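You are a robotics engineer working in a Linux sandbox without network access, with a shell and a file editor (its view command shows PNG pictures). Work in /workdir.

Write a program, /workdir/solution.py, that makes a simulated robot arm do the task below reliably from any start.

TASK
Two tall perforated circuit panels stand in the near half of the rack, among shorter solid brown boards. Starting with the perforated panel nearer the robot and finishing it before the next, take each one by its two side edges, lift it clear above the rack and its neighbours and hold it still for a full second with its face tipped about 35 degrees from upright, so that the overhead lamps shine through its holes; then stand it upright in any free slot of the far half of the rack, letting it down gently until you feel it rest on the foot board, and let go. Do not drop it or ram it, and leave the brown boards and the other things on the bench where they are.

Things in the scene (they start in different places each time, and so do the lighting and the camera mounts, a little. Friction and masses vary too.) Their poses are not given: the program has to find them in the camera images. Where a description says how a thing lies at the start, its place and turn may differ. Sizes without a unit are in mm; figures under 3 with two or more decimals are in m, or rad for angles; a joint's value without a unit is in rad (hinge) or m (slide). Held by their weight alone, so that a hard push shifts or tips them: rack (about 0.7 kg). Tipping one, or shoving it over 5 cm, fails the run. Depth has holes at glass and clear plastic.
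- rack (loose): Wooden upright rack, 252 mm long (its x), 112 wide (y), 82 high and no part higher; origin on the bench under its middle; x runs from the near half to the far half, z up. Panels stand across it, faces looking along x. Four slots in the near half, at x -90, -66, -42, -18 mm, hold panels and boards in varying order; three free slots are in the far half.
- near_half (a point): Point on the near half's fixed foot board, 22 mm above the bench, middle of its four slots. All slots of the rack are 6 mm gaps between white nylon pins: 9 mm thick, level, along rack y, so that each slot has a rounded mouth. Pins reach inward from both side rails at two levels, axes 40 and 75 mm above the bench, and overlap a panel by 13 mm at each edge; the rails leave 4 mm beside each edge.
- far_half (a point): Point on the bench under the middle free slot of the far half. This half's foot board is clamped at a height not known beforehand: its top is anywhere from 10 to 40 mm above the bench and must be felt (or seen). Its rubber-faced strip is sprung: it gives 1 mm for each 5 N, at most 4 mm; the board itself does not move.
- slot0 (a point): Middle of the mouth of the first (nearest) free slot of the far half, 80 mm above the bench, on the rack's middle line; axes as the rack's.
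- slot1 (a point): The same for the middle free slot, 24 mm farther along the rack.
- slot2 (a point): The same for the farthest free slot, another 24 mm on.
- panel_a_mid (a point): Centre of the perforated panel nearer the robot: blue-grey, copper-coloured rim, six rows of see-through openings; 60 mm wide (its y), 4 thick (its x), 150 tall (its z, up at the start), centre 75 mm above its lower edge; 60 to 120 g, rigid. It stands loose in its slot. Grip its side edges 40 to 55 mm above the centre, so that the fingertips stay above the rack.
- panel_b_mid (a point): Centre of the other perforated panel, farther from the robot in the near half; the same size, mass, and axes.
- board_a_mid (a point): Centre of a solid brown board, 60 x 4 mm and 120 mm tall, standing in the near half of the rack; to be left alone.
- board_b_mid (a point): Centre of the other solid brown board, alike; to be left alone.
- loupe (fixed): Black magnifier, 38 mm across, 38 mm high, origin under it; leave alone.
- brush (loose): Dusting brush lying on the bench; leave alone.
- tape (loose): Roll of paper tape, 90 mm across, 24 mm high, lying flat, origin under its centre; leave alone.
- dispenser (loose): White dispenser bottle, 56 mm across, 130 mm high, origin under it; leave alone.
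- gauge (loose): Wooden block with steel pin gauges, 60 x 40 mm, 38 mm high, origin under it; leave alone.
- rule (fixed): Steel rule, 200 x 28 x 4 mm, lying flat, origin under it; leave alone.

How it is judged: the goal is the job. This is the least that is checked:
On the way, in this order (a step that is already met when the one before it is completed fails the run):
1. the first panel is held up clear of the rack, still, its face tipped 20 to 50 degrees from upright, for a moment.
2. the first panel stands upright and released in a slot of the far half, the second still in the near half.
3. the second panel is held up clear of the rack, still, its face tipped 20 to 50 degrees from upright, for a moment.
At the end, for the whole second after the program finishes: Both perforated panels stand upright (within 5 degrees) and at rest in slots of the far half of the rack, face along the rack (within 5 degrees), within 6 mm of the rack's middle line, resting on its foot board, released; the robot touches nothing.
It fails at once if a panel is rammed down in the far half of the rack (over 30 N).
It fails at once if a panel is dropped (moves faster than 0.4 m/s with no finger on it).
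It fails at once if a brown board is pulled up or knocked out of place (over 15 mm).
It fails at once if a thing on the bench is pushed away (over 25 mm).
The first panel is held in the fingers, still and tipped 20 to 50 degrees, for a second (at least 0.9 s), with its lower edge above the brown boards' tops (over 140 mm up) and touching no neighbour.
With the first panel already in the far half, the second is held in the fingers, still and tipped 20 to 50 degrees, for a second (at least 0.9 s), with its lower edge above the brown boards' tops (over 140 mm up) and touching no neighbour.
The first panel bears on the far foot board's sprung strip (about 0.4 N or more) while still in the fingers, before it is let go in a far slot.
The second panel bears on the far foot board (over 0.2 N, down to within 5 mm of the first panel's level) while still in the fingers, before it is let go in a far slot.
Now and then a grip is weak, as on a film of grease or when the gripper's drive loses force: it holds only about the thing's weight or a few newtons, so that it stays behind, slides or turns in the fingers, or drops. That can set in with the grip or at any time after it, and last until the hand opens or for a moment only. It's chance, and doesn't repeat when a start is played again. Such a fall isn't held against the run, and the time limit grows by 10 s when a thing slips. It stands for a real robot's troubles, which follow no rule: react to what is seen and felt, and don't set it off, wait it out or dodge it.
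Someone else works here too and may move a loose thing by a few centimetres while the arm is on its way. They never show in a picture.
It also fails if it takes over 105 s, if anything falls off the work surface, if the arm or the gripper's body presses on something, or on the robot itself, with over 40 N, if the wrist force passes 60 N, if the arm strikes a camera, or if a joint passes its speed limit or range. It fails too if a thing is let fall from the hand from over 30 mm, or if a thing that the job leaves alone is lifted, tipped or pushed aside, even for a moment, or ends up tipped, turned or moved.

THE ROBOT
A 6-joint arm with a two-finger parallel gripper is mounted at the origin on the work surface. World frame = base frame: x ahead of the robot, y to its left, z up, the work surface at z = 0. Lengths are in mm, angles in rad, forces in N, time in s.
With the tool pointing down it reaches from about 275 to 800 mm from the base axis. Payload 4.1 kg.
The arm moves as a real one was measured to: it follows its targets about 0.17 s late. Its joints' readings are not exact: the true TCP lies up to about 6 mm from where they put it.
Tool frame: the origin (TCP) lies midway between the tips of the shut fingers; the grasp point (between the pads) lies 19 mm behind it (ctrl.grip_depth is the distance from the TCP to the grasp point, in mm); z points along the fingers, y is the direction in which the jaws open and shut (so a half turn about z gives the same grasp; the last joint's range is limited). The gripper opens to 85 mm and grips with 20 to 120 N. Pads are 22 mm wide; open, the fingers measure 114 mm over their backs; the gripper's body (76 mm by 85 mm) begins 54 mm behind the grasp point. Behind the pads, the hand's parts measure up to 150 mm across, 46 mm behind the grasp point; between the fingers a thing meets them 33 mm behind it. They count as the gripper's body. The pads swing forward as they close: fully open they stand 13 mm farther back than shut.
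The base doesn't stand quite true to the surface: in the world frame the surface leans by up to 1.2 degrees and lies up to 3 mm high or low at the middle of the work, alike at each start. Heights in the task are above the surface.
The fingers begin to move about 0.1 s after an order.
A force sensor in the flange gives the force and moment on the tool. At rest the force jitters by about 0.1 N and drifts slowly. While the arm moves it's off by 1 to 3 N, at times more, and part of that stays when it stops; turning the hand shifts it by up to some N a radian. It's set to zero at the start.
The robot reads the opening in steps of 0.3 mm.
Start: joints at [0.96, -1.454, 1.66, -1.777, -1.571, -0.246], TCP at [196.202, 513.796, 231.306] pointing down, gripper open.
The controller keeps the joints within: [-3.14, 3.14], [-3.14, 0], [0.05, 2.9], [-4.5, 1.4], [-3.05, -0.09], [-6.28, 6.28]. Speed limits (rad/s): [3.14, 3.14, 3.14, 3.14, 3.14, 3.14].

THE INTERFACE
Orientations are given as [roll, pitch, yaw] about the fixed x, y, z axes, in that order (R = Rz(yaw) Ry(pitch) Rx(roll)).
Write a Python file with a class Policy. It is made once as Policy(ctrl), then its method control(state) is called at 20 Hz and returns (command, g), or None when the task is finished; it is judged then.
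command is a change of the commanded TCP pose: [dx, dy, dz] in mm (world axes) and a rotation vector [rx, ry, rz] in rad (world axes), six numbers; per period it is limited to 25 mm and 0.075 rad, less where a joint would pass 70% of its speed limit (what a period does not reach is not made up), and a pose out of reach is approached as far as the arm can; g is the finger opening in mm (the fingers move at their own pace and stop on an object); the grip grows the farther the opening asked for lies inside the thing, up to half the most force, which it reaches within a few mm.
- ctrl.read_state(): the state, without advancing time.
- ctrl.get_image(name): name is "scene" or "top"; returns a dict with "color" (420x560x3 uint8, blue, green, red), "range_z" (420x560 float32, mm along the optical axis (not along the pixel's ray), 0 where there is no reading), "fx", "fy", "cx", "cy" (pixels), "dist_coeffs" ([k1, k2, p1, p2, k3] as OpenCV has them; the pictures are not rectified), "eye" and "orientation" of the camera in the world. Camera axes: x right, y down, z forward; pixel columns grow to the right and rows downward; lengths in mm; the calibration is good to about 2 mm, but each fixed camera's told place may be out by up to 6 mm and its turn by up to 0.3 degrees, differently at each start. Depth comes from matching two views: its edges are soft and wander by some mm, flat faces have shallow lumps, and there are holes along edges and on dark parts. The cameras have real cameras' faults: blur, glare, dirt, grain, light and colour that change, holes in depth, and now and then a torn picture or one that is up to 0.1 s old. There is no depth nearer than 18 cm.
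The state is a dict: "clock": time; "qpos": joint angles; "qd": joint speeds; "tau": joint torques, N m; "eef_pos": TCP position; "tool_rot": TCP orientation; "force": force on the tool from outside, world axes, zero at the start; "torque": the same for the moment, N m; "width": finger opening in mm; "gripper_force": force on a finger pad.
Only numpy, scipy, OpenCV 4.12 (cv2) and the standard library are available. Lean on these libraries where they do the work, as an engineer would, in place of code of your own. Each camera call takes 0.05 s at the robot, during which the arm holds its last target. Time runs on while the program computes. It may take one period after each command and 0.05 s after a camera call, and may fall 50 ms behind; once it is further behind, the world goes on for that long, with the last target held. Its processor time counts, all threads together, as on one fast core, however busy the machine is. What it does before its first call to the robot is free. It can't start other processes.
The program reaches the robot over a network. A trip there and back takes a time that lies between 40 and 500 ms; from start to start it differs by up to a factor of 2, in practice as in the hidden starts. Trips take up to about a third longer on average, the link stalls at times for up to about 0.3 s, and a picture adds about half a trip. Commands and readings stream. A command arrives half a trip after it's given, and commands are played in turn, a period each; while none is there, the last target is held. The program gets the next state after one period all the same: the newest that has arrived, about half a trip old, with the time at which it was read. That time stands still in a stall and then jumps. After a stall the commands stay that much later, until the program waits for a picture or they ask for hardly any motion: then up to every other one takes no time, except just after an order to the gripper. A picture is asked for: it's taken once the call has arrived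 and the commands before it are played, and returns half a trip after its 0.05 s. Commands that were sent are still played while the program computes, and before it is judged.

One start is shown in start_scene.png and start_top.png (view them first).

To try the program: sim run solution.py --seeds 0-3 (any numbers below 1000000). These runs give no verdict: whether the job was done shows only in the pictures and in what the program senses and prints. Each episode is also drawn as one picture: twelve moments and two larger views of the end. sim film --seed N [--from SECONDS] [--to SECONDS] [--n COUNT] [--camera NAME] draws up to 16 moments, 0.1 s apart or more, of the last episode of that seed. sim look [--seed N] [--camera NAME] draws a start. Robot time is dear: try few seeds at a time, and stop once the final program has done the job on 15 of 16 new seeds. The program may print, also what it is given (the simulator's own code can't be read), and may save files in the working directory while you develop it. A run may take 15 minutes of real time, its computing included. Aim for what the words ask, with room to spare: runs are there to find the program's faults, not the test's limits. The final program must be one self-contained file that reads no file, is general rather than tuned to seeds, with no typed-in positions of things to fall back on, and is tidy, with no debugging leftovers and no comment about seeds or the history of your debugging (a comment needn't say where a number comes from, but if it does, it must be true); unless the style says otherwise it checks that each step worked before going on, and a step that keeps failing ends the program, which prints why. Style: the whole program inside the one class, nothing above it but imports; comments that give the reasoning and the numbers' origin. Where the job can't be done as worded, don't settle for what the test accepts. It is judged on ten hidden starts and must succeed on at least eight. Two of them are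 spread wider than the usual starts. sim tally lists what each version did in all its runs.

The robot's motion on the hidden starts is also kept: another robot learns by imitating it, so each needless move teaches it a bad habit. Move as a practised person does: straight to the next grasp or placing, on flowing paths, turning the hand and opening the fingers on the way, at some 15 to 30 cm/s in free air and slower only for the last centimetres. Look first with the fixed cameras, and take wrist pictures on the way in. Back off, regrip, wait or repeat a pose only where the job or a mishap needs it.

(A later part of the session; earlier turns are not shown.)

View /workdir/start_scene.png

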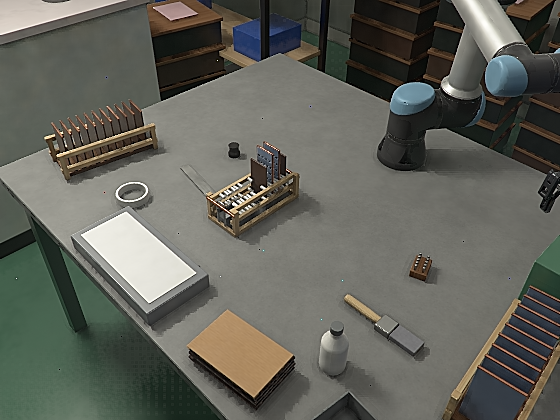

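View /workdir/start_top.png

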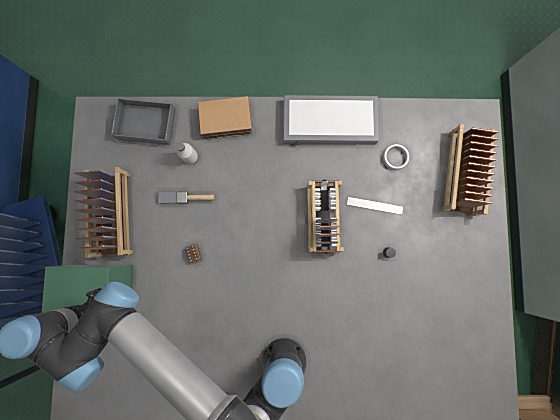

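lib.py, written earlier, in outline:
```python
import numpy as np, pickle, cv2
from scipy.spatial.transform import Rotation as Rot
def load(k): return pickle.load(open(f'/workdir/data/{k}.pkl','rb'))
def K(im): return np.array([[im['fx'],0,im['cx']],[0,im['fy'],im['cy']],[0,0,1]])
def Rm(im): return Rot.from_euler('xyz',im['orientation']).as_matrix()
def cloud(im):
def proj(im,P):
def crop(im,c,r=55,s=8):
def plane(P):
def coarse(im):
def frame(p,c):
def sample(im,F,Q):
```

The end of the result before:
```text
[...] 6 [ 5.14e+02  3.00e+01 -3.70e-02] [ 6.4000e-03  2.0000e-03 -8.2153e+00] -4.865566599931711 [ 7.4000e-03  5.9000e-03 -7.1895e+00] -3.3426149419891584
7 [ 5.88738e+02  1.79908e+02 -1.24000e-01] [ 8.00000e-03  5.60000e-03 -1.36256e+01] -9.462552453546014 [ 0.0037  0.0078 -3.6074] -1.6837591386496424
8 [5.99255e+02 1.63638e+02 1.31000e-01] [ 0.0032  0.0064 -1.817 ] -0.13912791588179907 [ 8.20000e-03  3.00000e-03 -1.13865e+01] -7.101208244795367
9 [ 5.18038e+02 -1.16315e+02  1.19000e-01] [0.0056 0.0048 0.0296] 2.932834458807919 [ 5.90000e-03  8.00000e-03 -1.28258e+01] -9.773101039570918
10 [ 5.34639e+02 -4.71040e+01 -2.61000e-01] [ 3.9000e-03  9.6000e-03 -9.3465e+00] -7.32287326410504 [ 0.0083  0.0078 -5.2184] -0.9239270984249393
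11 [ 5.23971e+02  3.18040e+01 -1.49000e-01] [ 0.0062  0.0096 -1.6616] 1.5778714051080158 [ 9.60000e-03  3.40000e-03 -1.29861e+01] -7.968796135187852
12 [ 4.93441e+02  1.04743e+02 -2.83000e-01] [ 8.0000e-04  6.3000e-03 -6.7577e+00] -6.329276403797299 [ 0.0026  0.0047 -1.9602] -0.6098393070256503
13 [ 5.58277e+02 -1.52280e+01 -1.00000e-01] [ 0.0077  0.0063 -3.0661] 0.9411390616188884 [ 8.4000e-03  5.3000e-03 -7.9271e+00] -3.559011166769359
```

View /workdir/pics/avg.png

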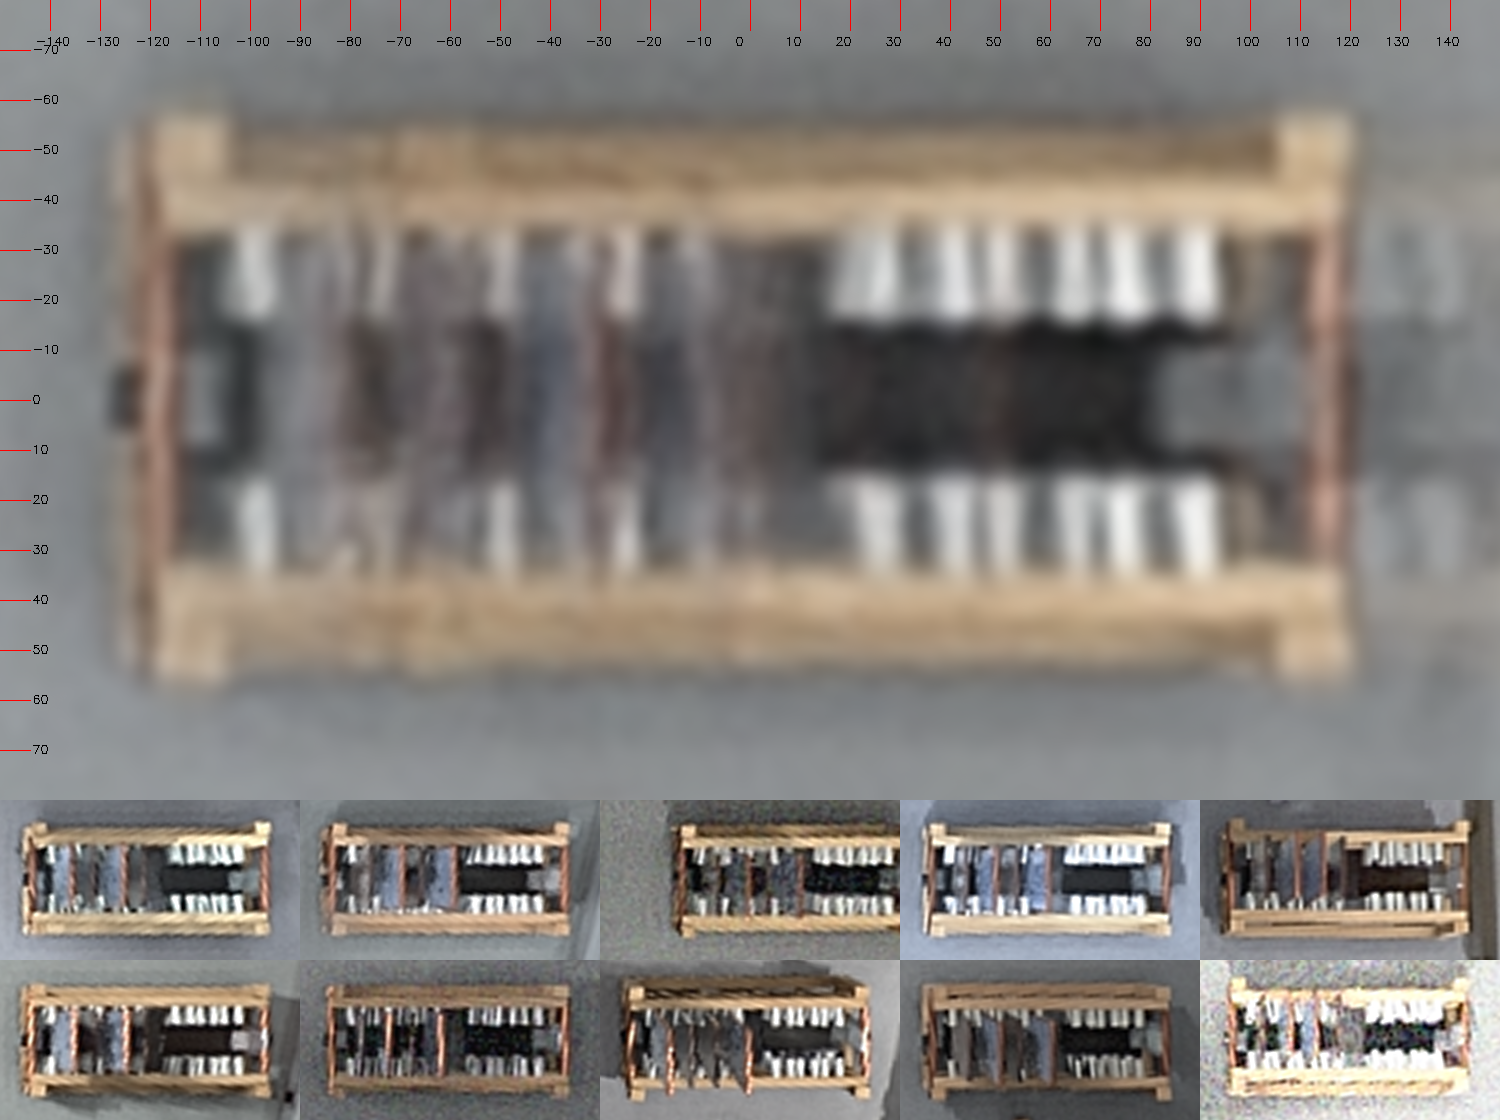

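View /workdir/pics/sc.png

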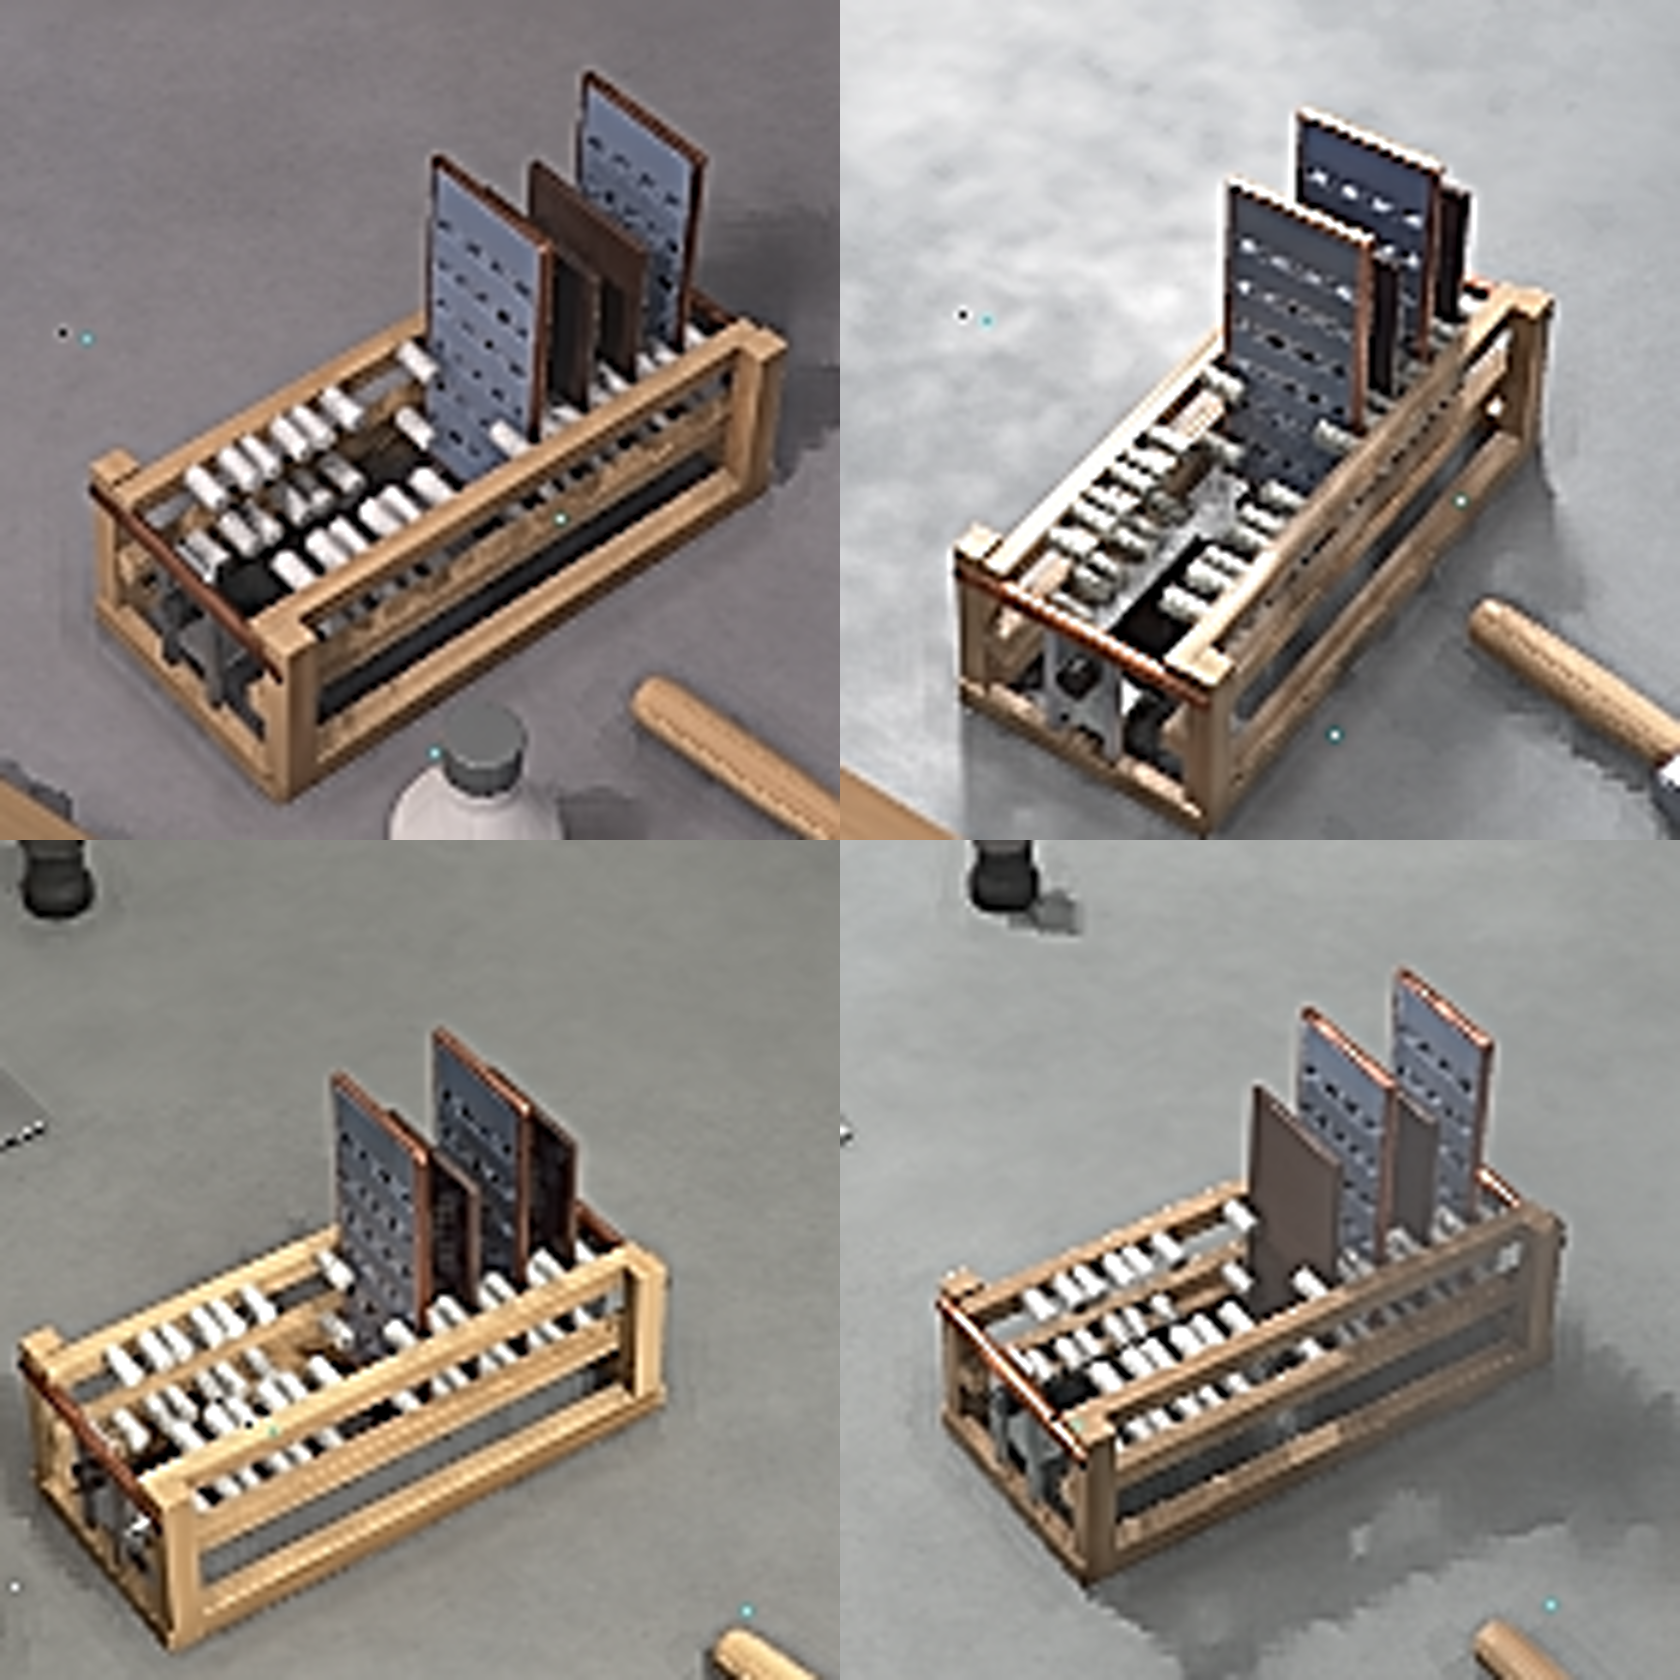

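```bash
cd /workdir; cat > rm.py <<'E'
from lib import *
import itertools,time
D=dict(px0=104,px1=120,py0=40,py1=56,ry1=44,rt0=69,rt1=81,rm0=34,rm1=46,by0=42,by1=54,bz=12,rodx=119,rodz=76,rodr=3,far=60,pinr=3.8,ex0=108,ex1=120,top=172,btop=142,pw=30)
NEAR=(-90,-66,-42,-18)
CORN=np.array(list(itertools.product((0,1),repeat=3)))
FACE=np.array([[[0,1,3,2],[4,5,7,6]],[[0,1,5,4],[2,3,7,6]],[[0,2,6,4],[1,3,7,5]]])
WOOD,PIN,COP,PAN,BRD,DARK,LOW,PIN2=range(8)
def boxes(D,tall,eye):
    g=type('o',(),D); B=[]
    s=1 if eye[1]>0 else -1
    def ys(s,a,b): return sorted((s*a,s*b))
    def outer(s):
        return [((-g.px0,g.px0),ys(s,g.by0,g.by1),(0,g.bz),LOW)]
    def post(s,e): return [(ys(e,g.px0,g.px1),ys(s,g.py0,g.py1),(0,82),WOOD)]
    def rails(s): return [((-g.px0-8,g.px0+8),ys(s,34,g.ry1),(g.rm0,g.rm1),LOW),((-g.px0-8,g.px0+8),ys(s,34,g.ry1),(g.rt0,g.rt1),WOOD)]
    def rod(e): return [(ys(e,g.rodx-g.rodr,g.rodx+g.rodr),(-48,48),(g.rodz-g.rodr,g.rodz+g.rodr),COP)]
    B+=outer(-s)+outer(s)+[(ys(e,g.ex0,g.ex1),(-42,42),(0,g.bz),LOW) for e in(-1,1)]
    B+=[((-104,104),(-32,32),(12,22),DARK)]
    B+=post(-s,-1)+rod(-1)+rails(-s)+post(-s,1)
    M=[]
    for x in NEAR+(g.far-24,g.far,g.far+24):
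        for d in(-7.5,7.5):
            for z,l in((40,PIN2),(75,PIN)):
                for t in(-s,s): M.append(((x+d-g.pinr,x+d+g.pinr),ys(t,17,34),(z-g.pinr,z+g.pinr),l))
    for i,x in enumerate(NEAR): M.append(((x-2,x+2),(-g.pw,g.pw),(22,g.top if i in tall else g.btop),PAN if i in tall else BRD))
    M.sort(key=lambda b:-abs(sum(b[0])/2-eye[0]))
    B+=M+rails(s)+post(s,-1)+post(s,1)+rod(1)
    Q=[];L=[]
    for b in B:
        e=np.array(b[:3],float); c=e[np.arange(3),CORN]
        for a in range(3):
            if eye[a]<e[a,0]: f=0
            elif eye[a]>e[a,1]: f=1
            else: continue
            Q.append(c[FACE[a,f]]); L.append(1+b[3]*3+a)
    return np.array(Q),np.array(L)
SS=4
def labels(im,W,L,roi):
    uv=(proj(im,W)-roi[:2]+.5)*SS-.5
    uv=np.round(uv*16).astype(np.int32).reshape(-1,4,2)
    a=np.zeros((roi[3]*SS,roi[2]*SS),np.uint8)
    for q,l in zip(uv,L.tolist()): cv2.fillConvexPoly(a,q,l,cv2.LINE_8,4)
    return a
def soft(a): return cv2.GaussianBlur(cv2.resize(a,None,fx=1/SS,fy=1/SS,interpolation=cv2.INTER_AREA),(0,0),.8)
def feat(im,roi):
    a=im['color'][roi[1]:roi[1]+roi[3],roi[0]:roi[0]+roi[2]].astype(np.float32)
    a=cv2.GaussianBlur(a,(0,0),.7)
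    return np.dstack([a.mean(2)*.6,a[...,2]-a[...,0]])
def hp(a): return a-cv2.GaussianBlur(a,(0,0),4)
def getroi(im,W):
    uv=proj(im,W); lo=np.maximum(uv.min(0)-8,0).astype(int); hi=np.minimum(uv.max(0)+8,[560,420]).astype(int); return np.r_[lo,hi-lo]
def colours(lab,I):
    ids=np.unique(lab)[1:]
    A=np.stack([hp(soft((lab==i).astype(np.float32))).ravel() for i in ids],1)
    c=np.linalg.solve(A.T@A+.3*np.eye(len(ids)),A.T@I.reshape(-1,2))
    T=np.zeros((256,2),np.float32); T[ids]=c
    return T,(I.reshape(-1,2)-A@c)
def fit(im,world,p,steps,n=4,roi=None):
    p=np.array(p,float)
    if roi is None: roi=getroi(im,world(p)[0])
    I=hp(feat(im,roi))
    for it in range(n):
        T,r=colours(labels(im,*world(p),roi),I)
        f=lambda p:hp(soft(T[labels(im,*world(p),roi)])).ravel()
        J=np.stack([(f(p+d)-f(p-d))/2 for d in np.diag(steps)],1)
        w=np.repeat(1/(1+(r**2).sum(1)/200),2)
        H=J.T@(J*w[:,None]); b=J.T@(r.ravel()*w)
        p+=np.linalg.solve(H+1e-3*np.eye(len(p)),b)*steps*1.3
    return p,1-(r**2).sum()/(I**2).sum(),roi,I,T,H,b
def rackworld(im,c,D,tall,p0):
    R,t=frame(p0,c); Q,L=boxes(D,tall,(im['eye']-t)@R)
    def w(p):
        R,t=frame(p,c); return Q.reshape(-1,3)@R.T+t+[0,0,p[3] if len(p)>3 else 0],L
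    return w
E
cat > a2.py <<'E'
from rm import *
ps,cs=pickle.load(open('ps.pkl','rb'))
ps[2]=ps[2]+[40*np.cos(-.3),40*np.sin(-.3),0]
res={};V=[]
for k in range(14):
    d=load(f'c{k}'); p=ps[k]
    for n in('top','scene'):
        im=d[n][0]; c=plane(cloud(im)); t0=time.time()
        if n=='top': tall=(0,2)
        w=rackworld(im,c,D,tall,p); p,s,roi,I,T,_,_=fit(im,w,p,[1.5,1.5,.015],6)
        sc={t:round(float(1-(colours(labels(im,*rackworld(im,c,D,t,p)(p),roi),I)[1]**2).sum()/(I**2).sum()),3) for t in itertools.combinations(range(4),2)}
        tall=max(sc,key=sc.get); w=rackworld(im,c,D,tall,p);t0=time.time()
        p,s,roi,I,T,_,_=fit(im,w,p,[1.5,1.5,.015],4)
        print(k,n,p.round(3),round(s,3),tall,list(sc.values()),round(time.time()-t0,3))
        res[k,n]=(p,c,tall)
        if k in(2,7,9,11):
            S=hp(soft(T[labels(im,*w(p),roi)]))
            v=np.zeros((130,520),np.uint8)
            for j,a in enumerate((I[...,0],S[...,0],I[...,1],S[...,1])): a=a[:130,:130]; v[:a.shape[0],j*130:j*130+a.shape[1]]=np.clip(128+a*2.5,0,255)
            if n=='scene':V.append(v)
pickle.dump(res,open('res.pkl','wb'))
cv2.imwrite('pics/fit.png',cv2.resize(np.vstack(V),None,fx=3,fy=3,interpolation=cv2.INTER_CUBIC))
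E
python3 a2.py
```

View /workdir/pics/fit.png

```text
0 top [5.63222e+02 1.27070e+01 2.24000e-01] 0.746 (0, 2) [0.693, 0.746, 0.692, 0.692, 0.724, 0.687] 0.058
0 scene [5.70296e+02 6.27300e+00 2.22000e-01] 0.58 (0, 2) [0.322, 0.354, 0.323, 0.329, 0.319, 0.328] 0.2
1 top [ 6.0480e+02 -9.5926e+01 -2.4300e-01] 0.698 (1, 3) [0.636, 0.674, 0.652, 0.624, 0.695, 0.655] 0.057
1 scene [ 5.96938e+02 -9.43390e+01 -2.47000e-01] 0.638 (1, 3) [0.542, 0.53, 0.543, 0.542, 0.594, 0.544] 0.174
2 top [ 5.97615e+02  3.21220e+01 -2.05000e-01] 0.746 (1, 3) [0.718, 0.706, 0.716, 0.707, 0.736, 0.712] 0.09
2 scene [ 5.88277e+02  3.25150e+01 -2.09000e-01] 0.501 (1, 3) [0.431, 0.427, 0.429, 0.432, 0.462, 0.434] 0.203
3 top [ 5.50344e+02 -9.57500e+00 -1.11000e-01] 0.73 (1, 3) [0.689, 0.706, 0.691, 0.686, 0.723, 0.693] 0.083
3 scene [ 5.49998e+02 -1.48330e+01 -1.06000e-01] 0.672 (1, 3) [0.627, 0.611, 0.627, 0.624, 0.666, 0.629] 0.18
4 top [ 6.08923e+02 -1.33856e+02  4.00000e-02] 0.67 (1, 2) [0.658, 0.647, 0.642, 0.672, 0.637, 0.635] 0.05
4 scene [ 6.11651e+02 -1.30032e+02  4.60000e-02] 0.72 (1, 2) [0.646, 0.646, 0.652, 0.717, 0.65, 0.656] 0.121
5 top [ 5.90803e+02 -6.62520e+01 -2.13000e-01] 0.702 (0, 2) [0.621, 0.703, 0.619, 0.618, 0.649, 0.603] 0.058
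5 scene [ 5.92754e+02 -6.56380e+01 -2.11000e-01] 0.581 (0, 2) [0.491, 0.582, 0.491, 0.483, 0.45, 0.48] 0.23
6 top [ 5.14375e+02  2.63580e+01 -6.10000e-02] 0.72 (1, 3) [0.655, 0.672, 0.67, 0.648, 0.72, 0.664] 0.082
6 scene [ 5.2317e+02  2.8743e+01 -6.2000e-02] 0.634 (1, 3) [0.531, 0.5, 0.53, 0.534, 0.634, 0.545] 0.212
7 top [ 5.86503e+02  1.77808e+02 -1.33000e-01] 0.642 (0, 3) [0.603, 0.606, 0.646, 0.592, 0.614, 0.614] 0.092
7 scene [ 5.83710e+02  1.83324e+02 -1.38000e-01] 0.608 (0, 3) [0.535, 0.536, 0.572, 0.53, 0.533, 0.535] 0.27
8 top [5.95757e+02 1.61659e+02 1.40000e-01] 0.673 (1, 3) [0.644, 0.668, 0.661, 0.624, 0.676, 0.661] 0.055
8 scene [5.98957e+02 1.62273e+02 1.44000e-01] 0.414 (1, 3) [0.318, 0.29, 0.325, 0.325, 0.414, 0.336] 0.135
9 top [ 5.15607e+02 -1.14024e+02  1.34000e-01] 0.633 (1, 2) [0.594, 0.592, 0.614, 0.633, 0.587, 0.586] 0.058
9 scene [ 5.05459e+02 -1.14522e+02  1.38000e-01] 0.701 (1, 2) [0.533, 0.537, 0.53, 0.572, 0.537, 0.542] 0.11
10 top [ 5.42259e+02 -4.40780e+01 -1.84000e-01] 0.281 (1, 3) [0.266, 0.276, 0.245, 0.244, 0.279, 0.262] 0.055
10 scene [ 5.46157e+02 -4.56380e+01 -1.92000e-01] 0.255 (2, 3) [0.24, 0.24, 0.234, 0.24, 0.23, 0.25] 0.122
11 top [ 5.21467e+02  3.10040e+01 -1.62000e-01] 0.731 (0, 2) [0.702, 0.731, 0.708, 0.712, 0.705, 0.712] 0.057
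11 scene [ 5.23294e+02  2.82340e+01 -1.65000e-01] 0.626 (0, 2) [0.558, 0.624, 0.56, 0.56, 0.537, 0.553] 0.122
12 top [ 4.93963e+02  1.08521e+02 -2.40000e-01] 0.201 (0, 1) [0.201, 0.197, 0.151, 0.158, 0.196, 0.193] 0.059
12 scene [ 5.00953e+02  1.08373e+02 -2.44000e-01] 0.16 (0, 2) [0.137, 0.147, 0.135, 0.141, 0.141, 0.143] 0.141
13 top [ 5.58295e+02 -1.36900e+01 -1.21000e-01] 0.755 (0, 2) [0.733, 0.755, 0.738, 0.73, 0.731, 0.735] 0.053
13 scene [ 5.52692e+02 -1.50990e+01 -1.20000e-01] 0.74 (0, 2) [0.679, 0.741, 0.68, 0.677, 0.647, 0.672] 0.132
```

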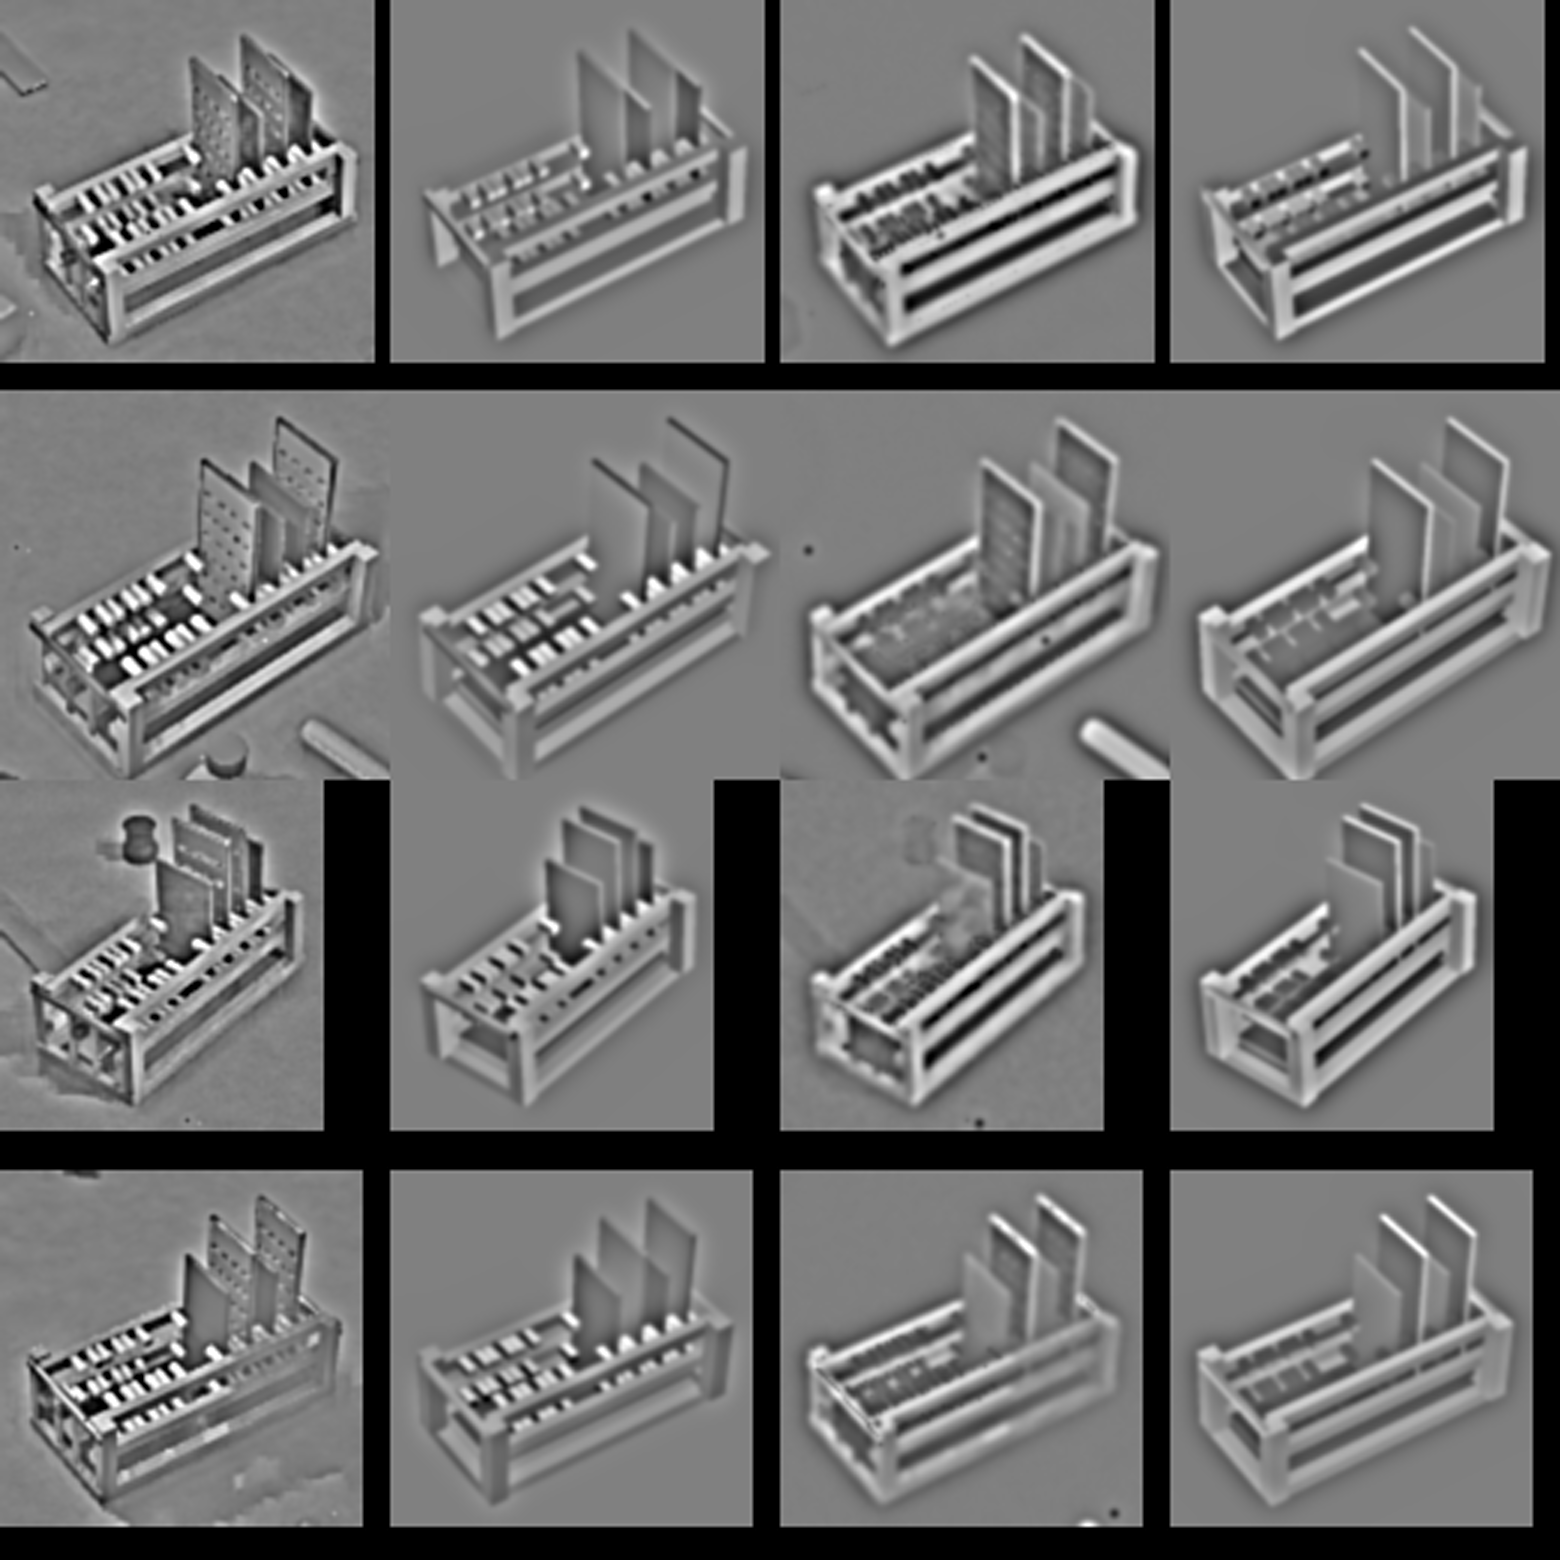

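```bash
cd /workdir; cat >> rm.py <<'E'
def coarse2(im):
    P=cloud(im); c=plane(P); q=P.reshape(-1,3); q=q[np.isfinite(q[:,2])]
    h=q[:,2]-q[:,:2]@c[:2]-c[2]
    k=(h>55)&(h<190)
    H=np.histogram2d(q[k,1],q[k,0],bins=(np.arange(-520,521,4),np.arange(140,941,4)))[0]>0
    H=cv2.morphologyEx(H.astype(np.float32),cv2.MORPH_CLOSE,np.ones((2,2)))
    y,x=np.mgrid[-160:161:4,-160:161:4]; best=(-1,)
    for a in np.radians(np.arange(-60,61,3)):
        u=x*np.cos(a)+y*np.sin(a); v=abs(y*np.cos(a)-x*np.sin(a))
        T=((abs(u)<122)&(v<48)&((v>20)|((u<-10)&(u>-100)))).astype(np.float32)
        T-=.8*((abs(u)<146)&(v<76)&((abs(u)>128)|(v>54)))
        _,m,_,l=cv2.minMaxLoc(cv2.matchTemplate(H,T,cv2.TM_CCORR)/(T>0).sum())
        if m>best[0]: best=(m,142+160+l[0]*4,-518+160+l[1]*4,a)
    return np.array(best[1:]),c,best[0]
E
cat > a3.py <<'E'
from rm import *
res=pickle.load(open('res.pkl','rb'))
data={k:load(f'c{k}') for k in range(14)}
for k in range(14):
    t0=time.time();p,c,m=coarse2(data[k]['top'][0]); print(k,(p-res[k,'top'][0]).round(3),m,time.time()-t0)
    if k in(10,12):
        for n in('top','scene'):
            im=data[k][n][0];_,c,_=res[k,n]; tall=(1,3) if k==10 else (0,2)
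            p=fit(im,rackworld(im,c,D,tall,p),p,[1.5,1.5,.015],10)[0]; res[k,n]=(p,c,tall)
names=list(D)
for it in range(7):
    Hs=np.eye(len(D))*1e3;bs=np.zeros(len(D));ss=[]
    for (k,n),(p,c,tall) in res.items():
        im=data[k][n][0]
        def w(v): return rackworld(im,c,dict(zip(names,v[4:])),tall,p)(v[:4])
        p=fit(im,rackworld(im,c,D,tall,p),np.r_[p,0][:4 if n=='scene' else 3],[1.5,1.5,.015,1.5][:4 if n=='scene' else 3],2)[0] if 0 else fit(im,rackworld(im,c,D,tall,p),p,[1.5,1.5,.015],2)[0]
        res[k,n]=(p,c,tall)
        _,s,_,_,_,H,b=fit(im,w,np.r_[p,0,list(D.values())],np.r_[1,1,.01,1,np.ones(len(D))],1)
        H[3,3]+=H[0,0]*.002
        S=H[4:,:4]@np.linalg.inv(H[:4,:4]); Hs+=H[4:,4:]-S@H[:4,4:]; bs+=b[4:]-S@b[:4]; ss.append(s)
    d=np.linalg.solve(Hs,bs)*1.3
    for nme,x in zip(names,d): D[nme]=round(float(D[nme]+x),1)
    print(np.mean(ss),D)
print(np.round(ss,2))
pickle.dump(res,open('res.pkl','wb'))
E
OMP_NUM_THREADS=1 python3 a3.py
```

```text
0 [6.778 1.293 0.038] 0.6199815099047468 0.0920257568359375
1 [ 5.2    1.926 -0.018] 0.6501386926529256 0.08007574081420898
2 [ 4.385e+00  5.878e+00 -5.000e-03] 0.6467532014581401 0.07607579231262207
3 [3.656 3.575 0.006] 0.6167897579854705 0.07660150527954102
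4 [ 5.077  3.856 -0.04 ] 0.6852156308152593 0.08054304122924805
5 [7.197e+00 2.520e-01 4.000e-03] 0.665862697396075 0.07958984375
6 [3.625 3.642 0.061] 0.5843942630462333 0.08088326454162598
7 [ 3.497  4.192 -0.024] 0.7076066110925905 0.07659053802490234
8 [6.243 4.341 0.017] 0.6640073532076183 0.07544231414794922
9 [6.393 4.024 0.023] 0.5844155844155844 0.0764474868774414
10 [ 5.1741e+01 -5.9220e+00  2.7000e-02] 0.5949906895908221 0.07462692260742188
11 [8.533e+00 2.996e+00 5.000e-03] 0.640074211502783 0.07443475723266602
12 [ 5.6037e+01 -6.5210e+00  3.0000e-02] 0.5471243495622681 0.08928155899047852
13 [ 7.705 -0.31   0.016] 0.6326568153071668 0.0734548568725586
0.6499002268119929 {'px0': 105.5, 'px1': 118.8, 'py0': 40.8, 'py1': 55.5, 'ry1': 44.0, 'rt0': 70.1, 'rt1': 80.2, 'rm0': 34.0, 'rm1': 45.0, 'by0': 44.1, 'by1': 54.6, 'bz': 13.2, 'rodx': 118.0, 'rodz': 74.4, 'rodr': 3.0, 'far': 58.6, 'pinr': 3.6, 'ex0': 109.5, 'ex1': 120.3, 'top': 172.3, 'btop': 142.4, 'pw': 29.6}
0.6812882527682825 {'px0': 105.9, 'px1': 118.5, 'py0': 41.7, 'py1': 55.6, 'ry1': 44.1, 'rt0': 70.1, 'rt1': 79.9, 'rm0': 33.5, 'rm1': 44.4, 'by0': 44.2, 'by1': 55.1, 'bz': 13.4, 'rodx': 117.6, 'rodz': 73.1, 'rodr': 3.0, 'far': 58.1, 'pinr': 3.4, 'ex0': 110.9, 'ex1': 120.5, 'top': 172.3, 'btop': 142.6, 'pw': 29.4}
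0.6918858728810623 {'px0': 106.2, 'px1': 118.5, 'py0': 42.5, 'py1': 55.6, 'ry1': 44.2, 'rt0': 69.9, 'rt1': 79.6, 'rm0': 33.2, 'rm1': 44.1, 'by0': 44.3, 'by1': 55.3, 'bz': 13.4, 'rodx': 117.5, 'rodz': 72.1, 'rodr': 3.0, 'far': 58.0, 'pinr': 3.3, 'ex0': 112.4, 'ex1': 120.7, 'top': 172.1, 'btop': 142.5, 'pw': 29.3}
0.6972993152860053 {'px0': 106.2, 'px1': 118.5, 'py0': 43.2, 'py1': 55.6, 'ry1': 44.1, 'rt0': 69.7, 'rt1': 79.5, 'rm0': 33.0, 'rm1': 43.9, 'by0': 44.5, 'by1': 55.4, 'bz': 13.2, 'rodx': 117.5, 'rodz': 71.4, 'rodr': 3.0, 'far': 58.0, 'pinr': 3.2, 'ex0': 113.8, 'ex1': 120.7, 'top': 172.0, 'btop': 142.4, 'pw': 29.3}
0.7006700039486461 {'px0': 106.2, 'px1': 118.5, 'py0': 43.7, 'py1': 55.6, 'ry1': 44.2, 'rt0': 69.6, 'rt1': 79.3, 'rm0': 32.8, 'rm1': 43.8, 'by0': 44.4, 'by1': 55.5, 'bz': 13.1, 'rodx': 117.6, 'rodz': 71.0, 'rodr': 3.0, 'far': 58.0, 'pinr': 3.1, 'ex0': 114.9, 'ex1': 120.7, 'top': 171.9, 'btop': 142.4, 'pw': 29.3}
0.7028221481031026 {'px0': 106.2, 'px1': 118.5, 'py0': 43.9, 'py1': 55.6, 'ry1': 44.2, 'rt0': 69.4, 'rt1': 79.2, 'rm0': 32.6, 'rm1': 43.6, 'by0': 44.5, 'by1': 55.5, 'bz': 13.0, 'rodx': 117.6, 'rodz': 70.6, 'rodr': 3.0, 'far': 58.0, 'pinr': 3.0, 'ex0': 115.5, 'ex1': 120.7, 'top': 171.8, 'btop': 142.4, 'pw': 29.3}
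0.7040345549370353 {'px0': 106.3, 'px1': 118.5, 'py0': 44.0, 'py1': 55.6, 'ry1': 44.2, 'rt0': 69.4, 'rt1': 79.2, 'rm0': 32.5, 'rm1': 43.6, 'by0': 44.5, 'by1': 55.5, 'bz': 13.1, 'rodx': 117.6, 'rodz': 70.4, 'rodr': 3.1, 'far': 58.0, 'pinr': 2.9, 'ex0': 115.9, 'ex1': 120.7, 'top': 171.7, 'btop': 142.4, 'pw': 29.2}
[0.79 0.73 0.75 0.71 0.81 0.53 0.77 0.73 0.72 0.77 0.74 0.64 0.77 0.7
 0.66 0.67 0.72 0.5  0.68 0.77 0.73 0.44 0.78 0.69 0.67 0.61 0.81 0.81]
```

```bash
cd /workdir; sed -i 's/^D=dict.*/D=dict(px0=106,px1=119,py0=44,py1=56,ry1=44,rt0=69.5,rt1=79.5,rm0=33,rm1=44,by0=44,by1=56,bz=13,rodx=117.5,rodz=70.5,rodr=3,far=58,pinr=3.2,ex0=115,ex1=121,top=172,btop=142,pw=29.5)/; s/142+160+l\[0\]\*4,-518+160/137+160+l[0]*4,-521+160/' rm.py
mkdir -p logs
(cat lib.py; sed 1d rm.py; cat <<'E'
import os
class Policy:
    def __init__(s,c):
        s.c=c; s.st=c.read_state(); s.p=s.st['eef_pos'].copy(); s.R=Rot.from_euler('xyz',s.st['tool_rot']); s.g=85; s.log=[]; s.pics=[]; s.tag=''; s.gen=s.run()
    def control(s,st):
        s.st=st; s.log.append((s.tag,st,s.p.copy(),s.g))
        try: return next(s.gen)
        except StopIteration:
            pickle.dump((s.log,s.pics),open(f'/workdir/logs/p{int(time.time()*1e3+os.getpid())%100000}_{s.pics[0][1]["eye"][0]:.0f}.pkl','wb')); return None
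    def to(s,p,R):
        d=np.r_[p-s.p,(R*s.R.inv()).as_rotvec()]; s.p=np.array(p); s.R=R; return d,s.g
    def move(s,legs,R=None):
        Re=legs[-1][1]; a=np.r_[s.p,(s.R*Re.inv()).as_rotvec()]; P=[a]*9
        for p,R,v in legs:
            b=np.r_[p,(R*Re.inv()).as_rotvec()]; n=int(max(np.linalg.norm((b-a)[:3])/v,np.linalg.norm((b-a)[3:])/.8)*20)+1
            P+=list(np.linspace(a,b,n+1)[1:]); a=b
        P=np.array(P+[a]*9); k=np.hanning(12)[1:-1]; k/=k.sum()
        for q in np.stack([np.convolve(P[:,i],k,'valid') for i in range(6)],1): yield s.to(q[:3],Rot.from_rotvec(q[3:])*Re)
    def wait(s,n):
        for i in range(n): yield s.to(s.p,s.R)
    def pic(s,n):
        im=s.c.get_image(n); s.pics.append((s.tag+n,im,s.c.read_state(),s.p.copy(),s.R.as_matrix())); return im
    def run(s):
        top=s.pic('top'); sc=s.pic('scene'); p,c,_=coarse2(top); c2=plane(cloud(sc))
        p=fit(top,rackworld(top,c,D,(0,2),p),p,[1.5,1.5,.015],5)[0]
        _,_,roi,I,*_=fit(top,rackworld(top,c,D,(0,2),p),p,[1.5,1.5,.015],1)
        tall=min(itertools.combinations(range(4),2),key=lambda t:(colours(labels(top,*rackworld(top,c,D,t,p)(p),roi),I)[1]**2).sum())
        p2=fit(sc,rackworld(sc,c2,D,tall,p),p,[1.5,1.5,.015],6)[0]; print(p,p2,tall)
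        R,t=frame((p+p2)/2,[.0052,.006,-5.7]); W=lambda *q:R@q+t; up=Rot.from_matrix(R)*Rot.from_euler('x',np.pi)
        x=NEAR[tall[0]]
        s.tag='go'; yield from s.move([(W(x,0,225),up,280),(W(x,0,190),up,200)]); yield from s.wait(4)
        s.pic('scene'); s.pic('top')
        s.tag='down'; yield from s.move([(W(x,0,130),up,80)])
        s.tag='close'; s.g=50; yield from s.wait(20); s.pic('scene')
        tl=Rot.from_rotvec(-R[:,1]*np.radians(35))*up
        s.tag='lift'; yield from s.move([(W(x,0,160),up,100),(W(x,0,310),up,220),(W(20,0,300),tl,200)])
        s.tag='hold'; yield from s.wait(10); s.pic('scene'); s.pic('top'); yield from s.wait(5)
        s.tag='untilt'; yield from s.move([(W(82,0,280),up,200),(W(82,0,208),up,150)]); yield from s.wait(5)
        s.pic('scene');s.tag='creep'; yield from s.wait(5); f0=s.st['force']
        while (s.p-t)@R[:,2]>110 and (s.st['force']-f0)[2]<4: yield s.to(s.p-R[:,2]*.3,s.R)
        s.tag='touch'; yield from s.wait(20); s.pic('scene'); print((s.p-t)@R,s.st['force']-f0)
        s.tag='open'; s.g=85; yield from s.wait(15)
        yield from s.move([(s.p+R[:,2]*80,up,150)]); yield from s.wait(4); s.pic('scene')
E
) > probe.py; sim run probe.py --seeds 0-2; ls logs pics
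```

```text
seed 0: ran (34.55 s, 0.4 s of it while the program computed)
  peaks (forces smoothed over 0.04 s; joint_speed as a share of its limit): {'wrist_N': 14.99, 'joint_speed': 0.37}
  printed:
    [ 6.05171452e+02 -9.60360136e+01 -2.43512813e-01] [ 5.99944708e+02 -9.64200759e+01 -2.45149354e-01] (1, 3)
    [8.20000000e+01 8.27912749e-13 1.29700000e+02] [-1.61486217  1.15399052 15.1153454 ]
seed 1: ran (33.14 s, 0.44 s of it while the program computed)
  peaks (forces smoothed over 0.04 s; joint_speed as a share of its limit): {'wrist_N': 10.58, 'joint_speed': 0.33}
  printed:
    [5.63788367e+02 1.28554438e+01 2.25455110e-01] [5.67067869e+02 1.05012609e+01 2.23155677e-01] (0, 2)
    [ 8.2000000e+01 -2.3435076e-12  1.2790000e+02] [ 0.78088408 -2.16864933 11.46718636]
seed 2: ran (30.86 s, 0.45 s of it while the program computed)
  peaks (forces smoothed over 0.04 s; joint_speed as a share of its limit): {'wrist_N': 11.93, 'joint_speed': 0.37}
  printed:
    [ 5.97812140e+02  3.20753000e+01 -2.02951599e-01] [ 5.91206251e+02  3.11414636e+01 -2.10218671e-01] (1, 3)
    [8.20000000e+01 2.10249438e-12 1.35100000e+02] [-1.8893306  -0.53164572 12.20509558]
seed 0 drawn, picture: /workdir/pics/film_17_0.png
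seed 1 drawn, picture: /workdir/pics/film_17_1.png
seed 2 drawn, picture: /workdir/pics/film_17_2.png
3 run
logs:
p12616_356.pkl
p14814_338.pkl
p8837_350.pkl

pics:
all_scene.png
all_top.png
avg.png
film_17_0.png
film_17_1.png
film_17_2.png
fit.png
look_1.png
sc.png
v0.png
v1.png
```

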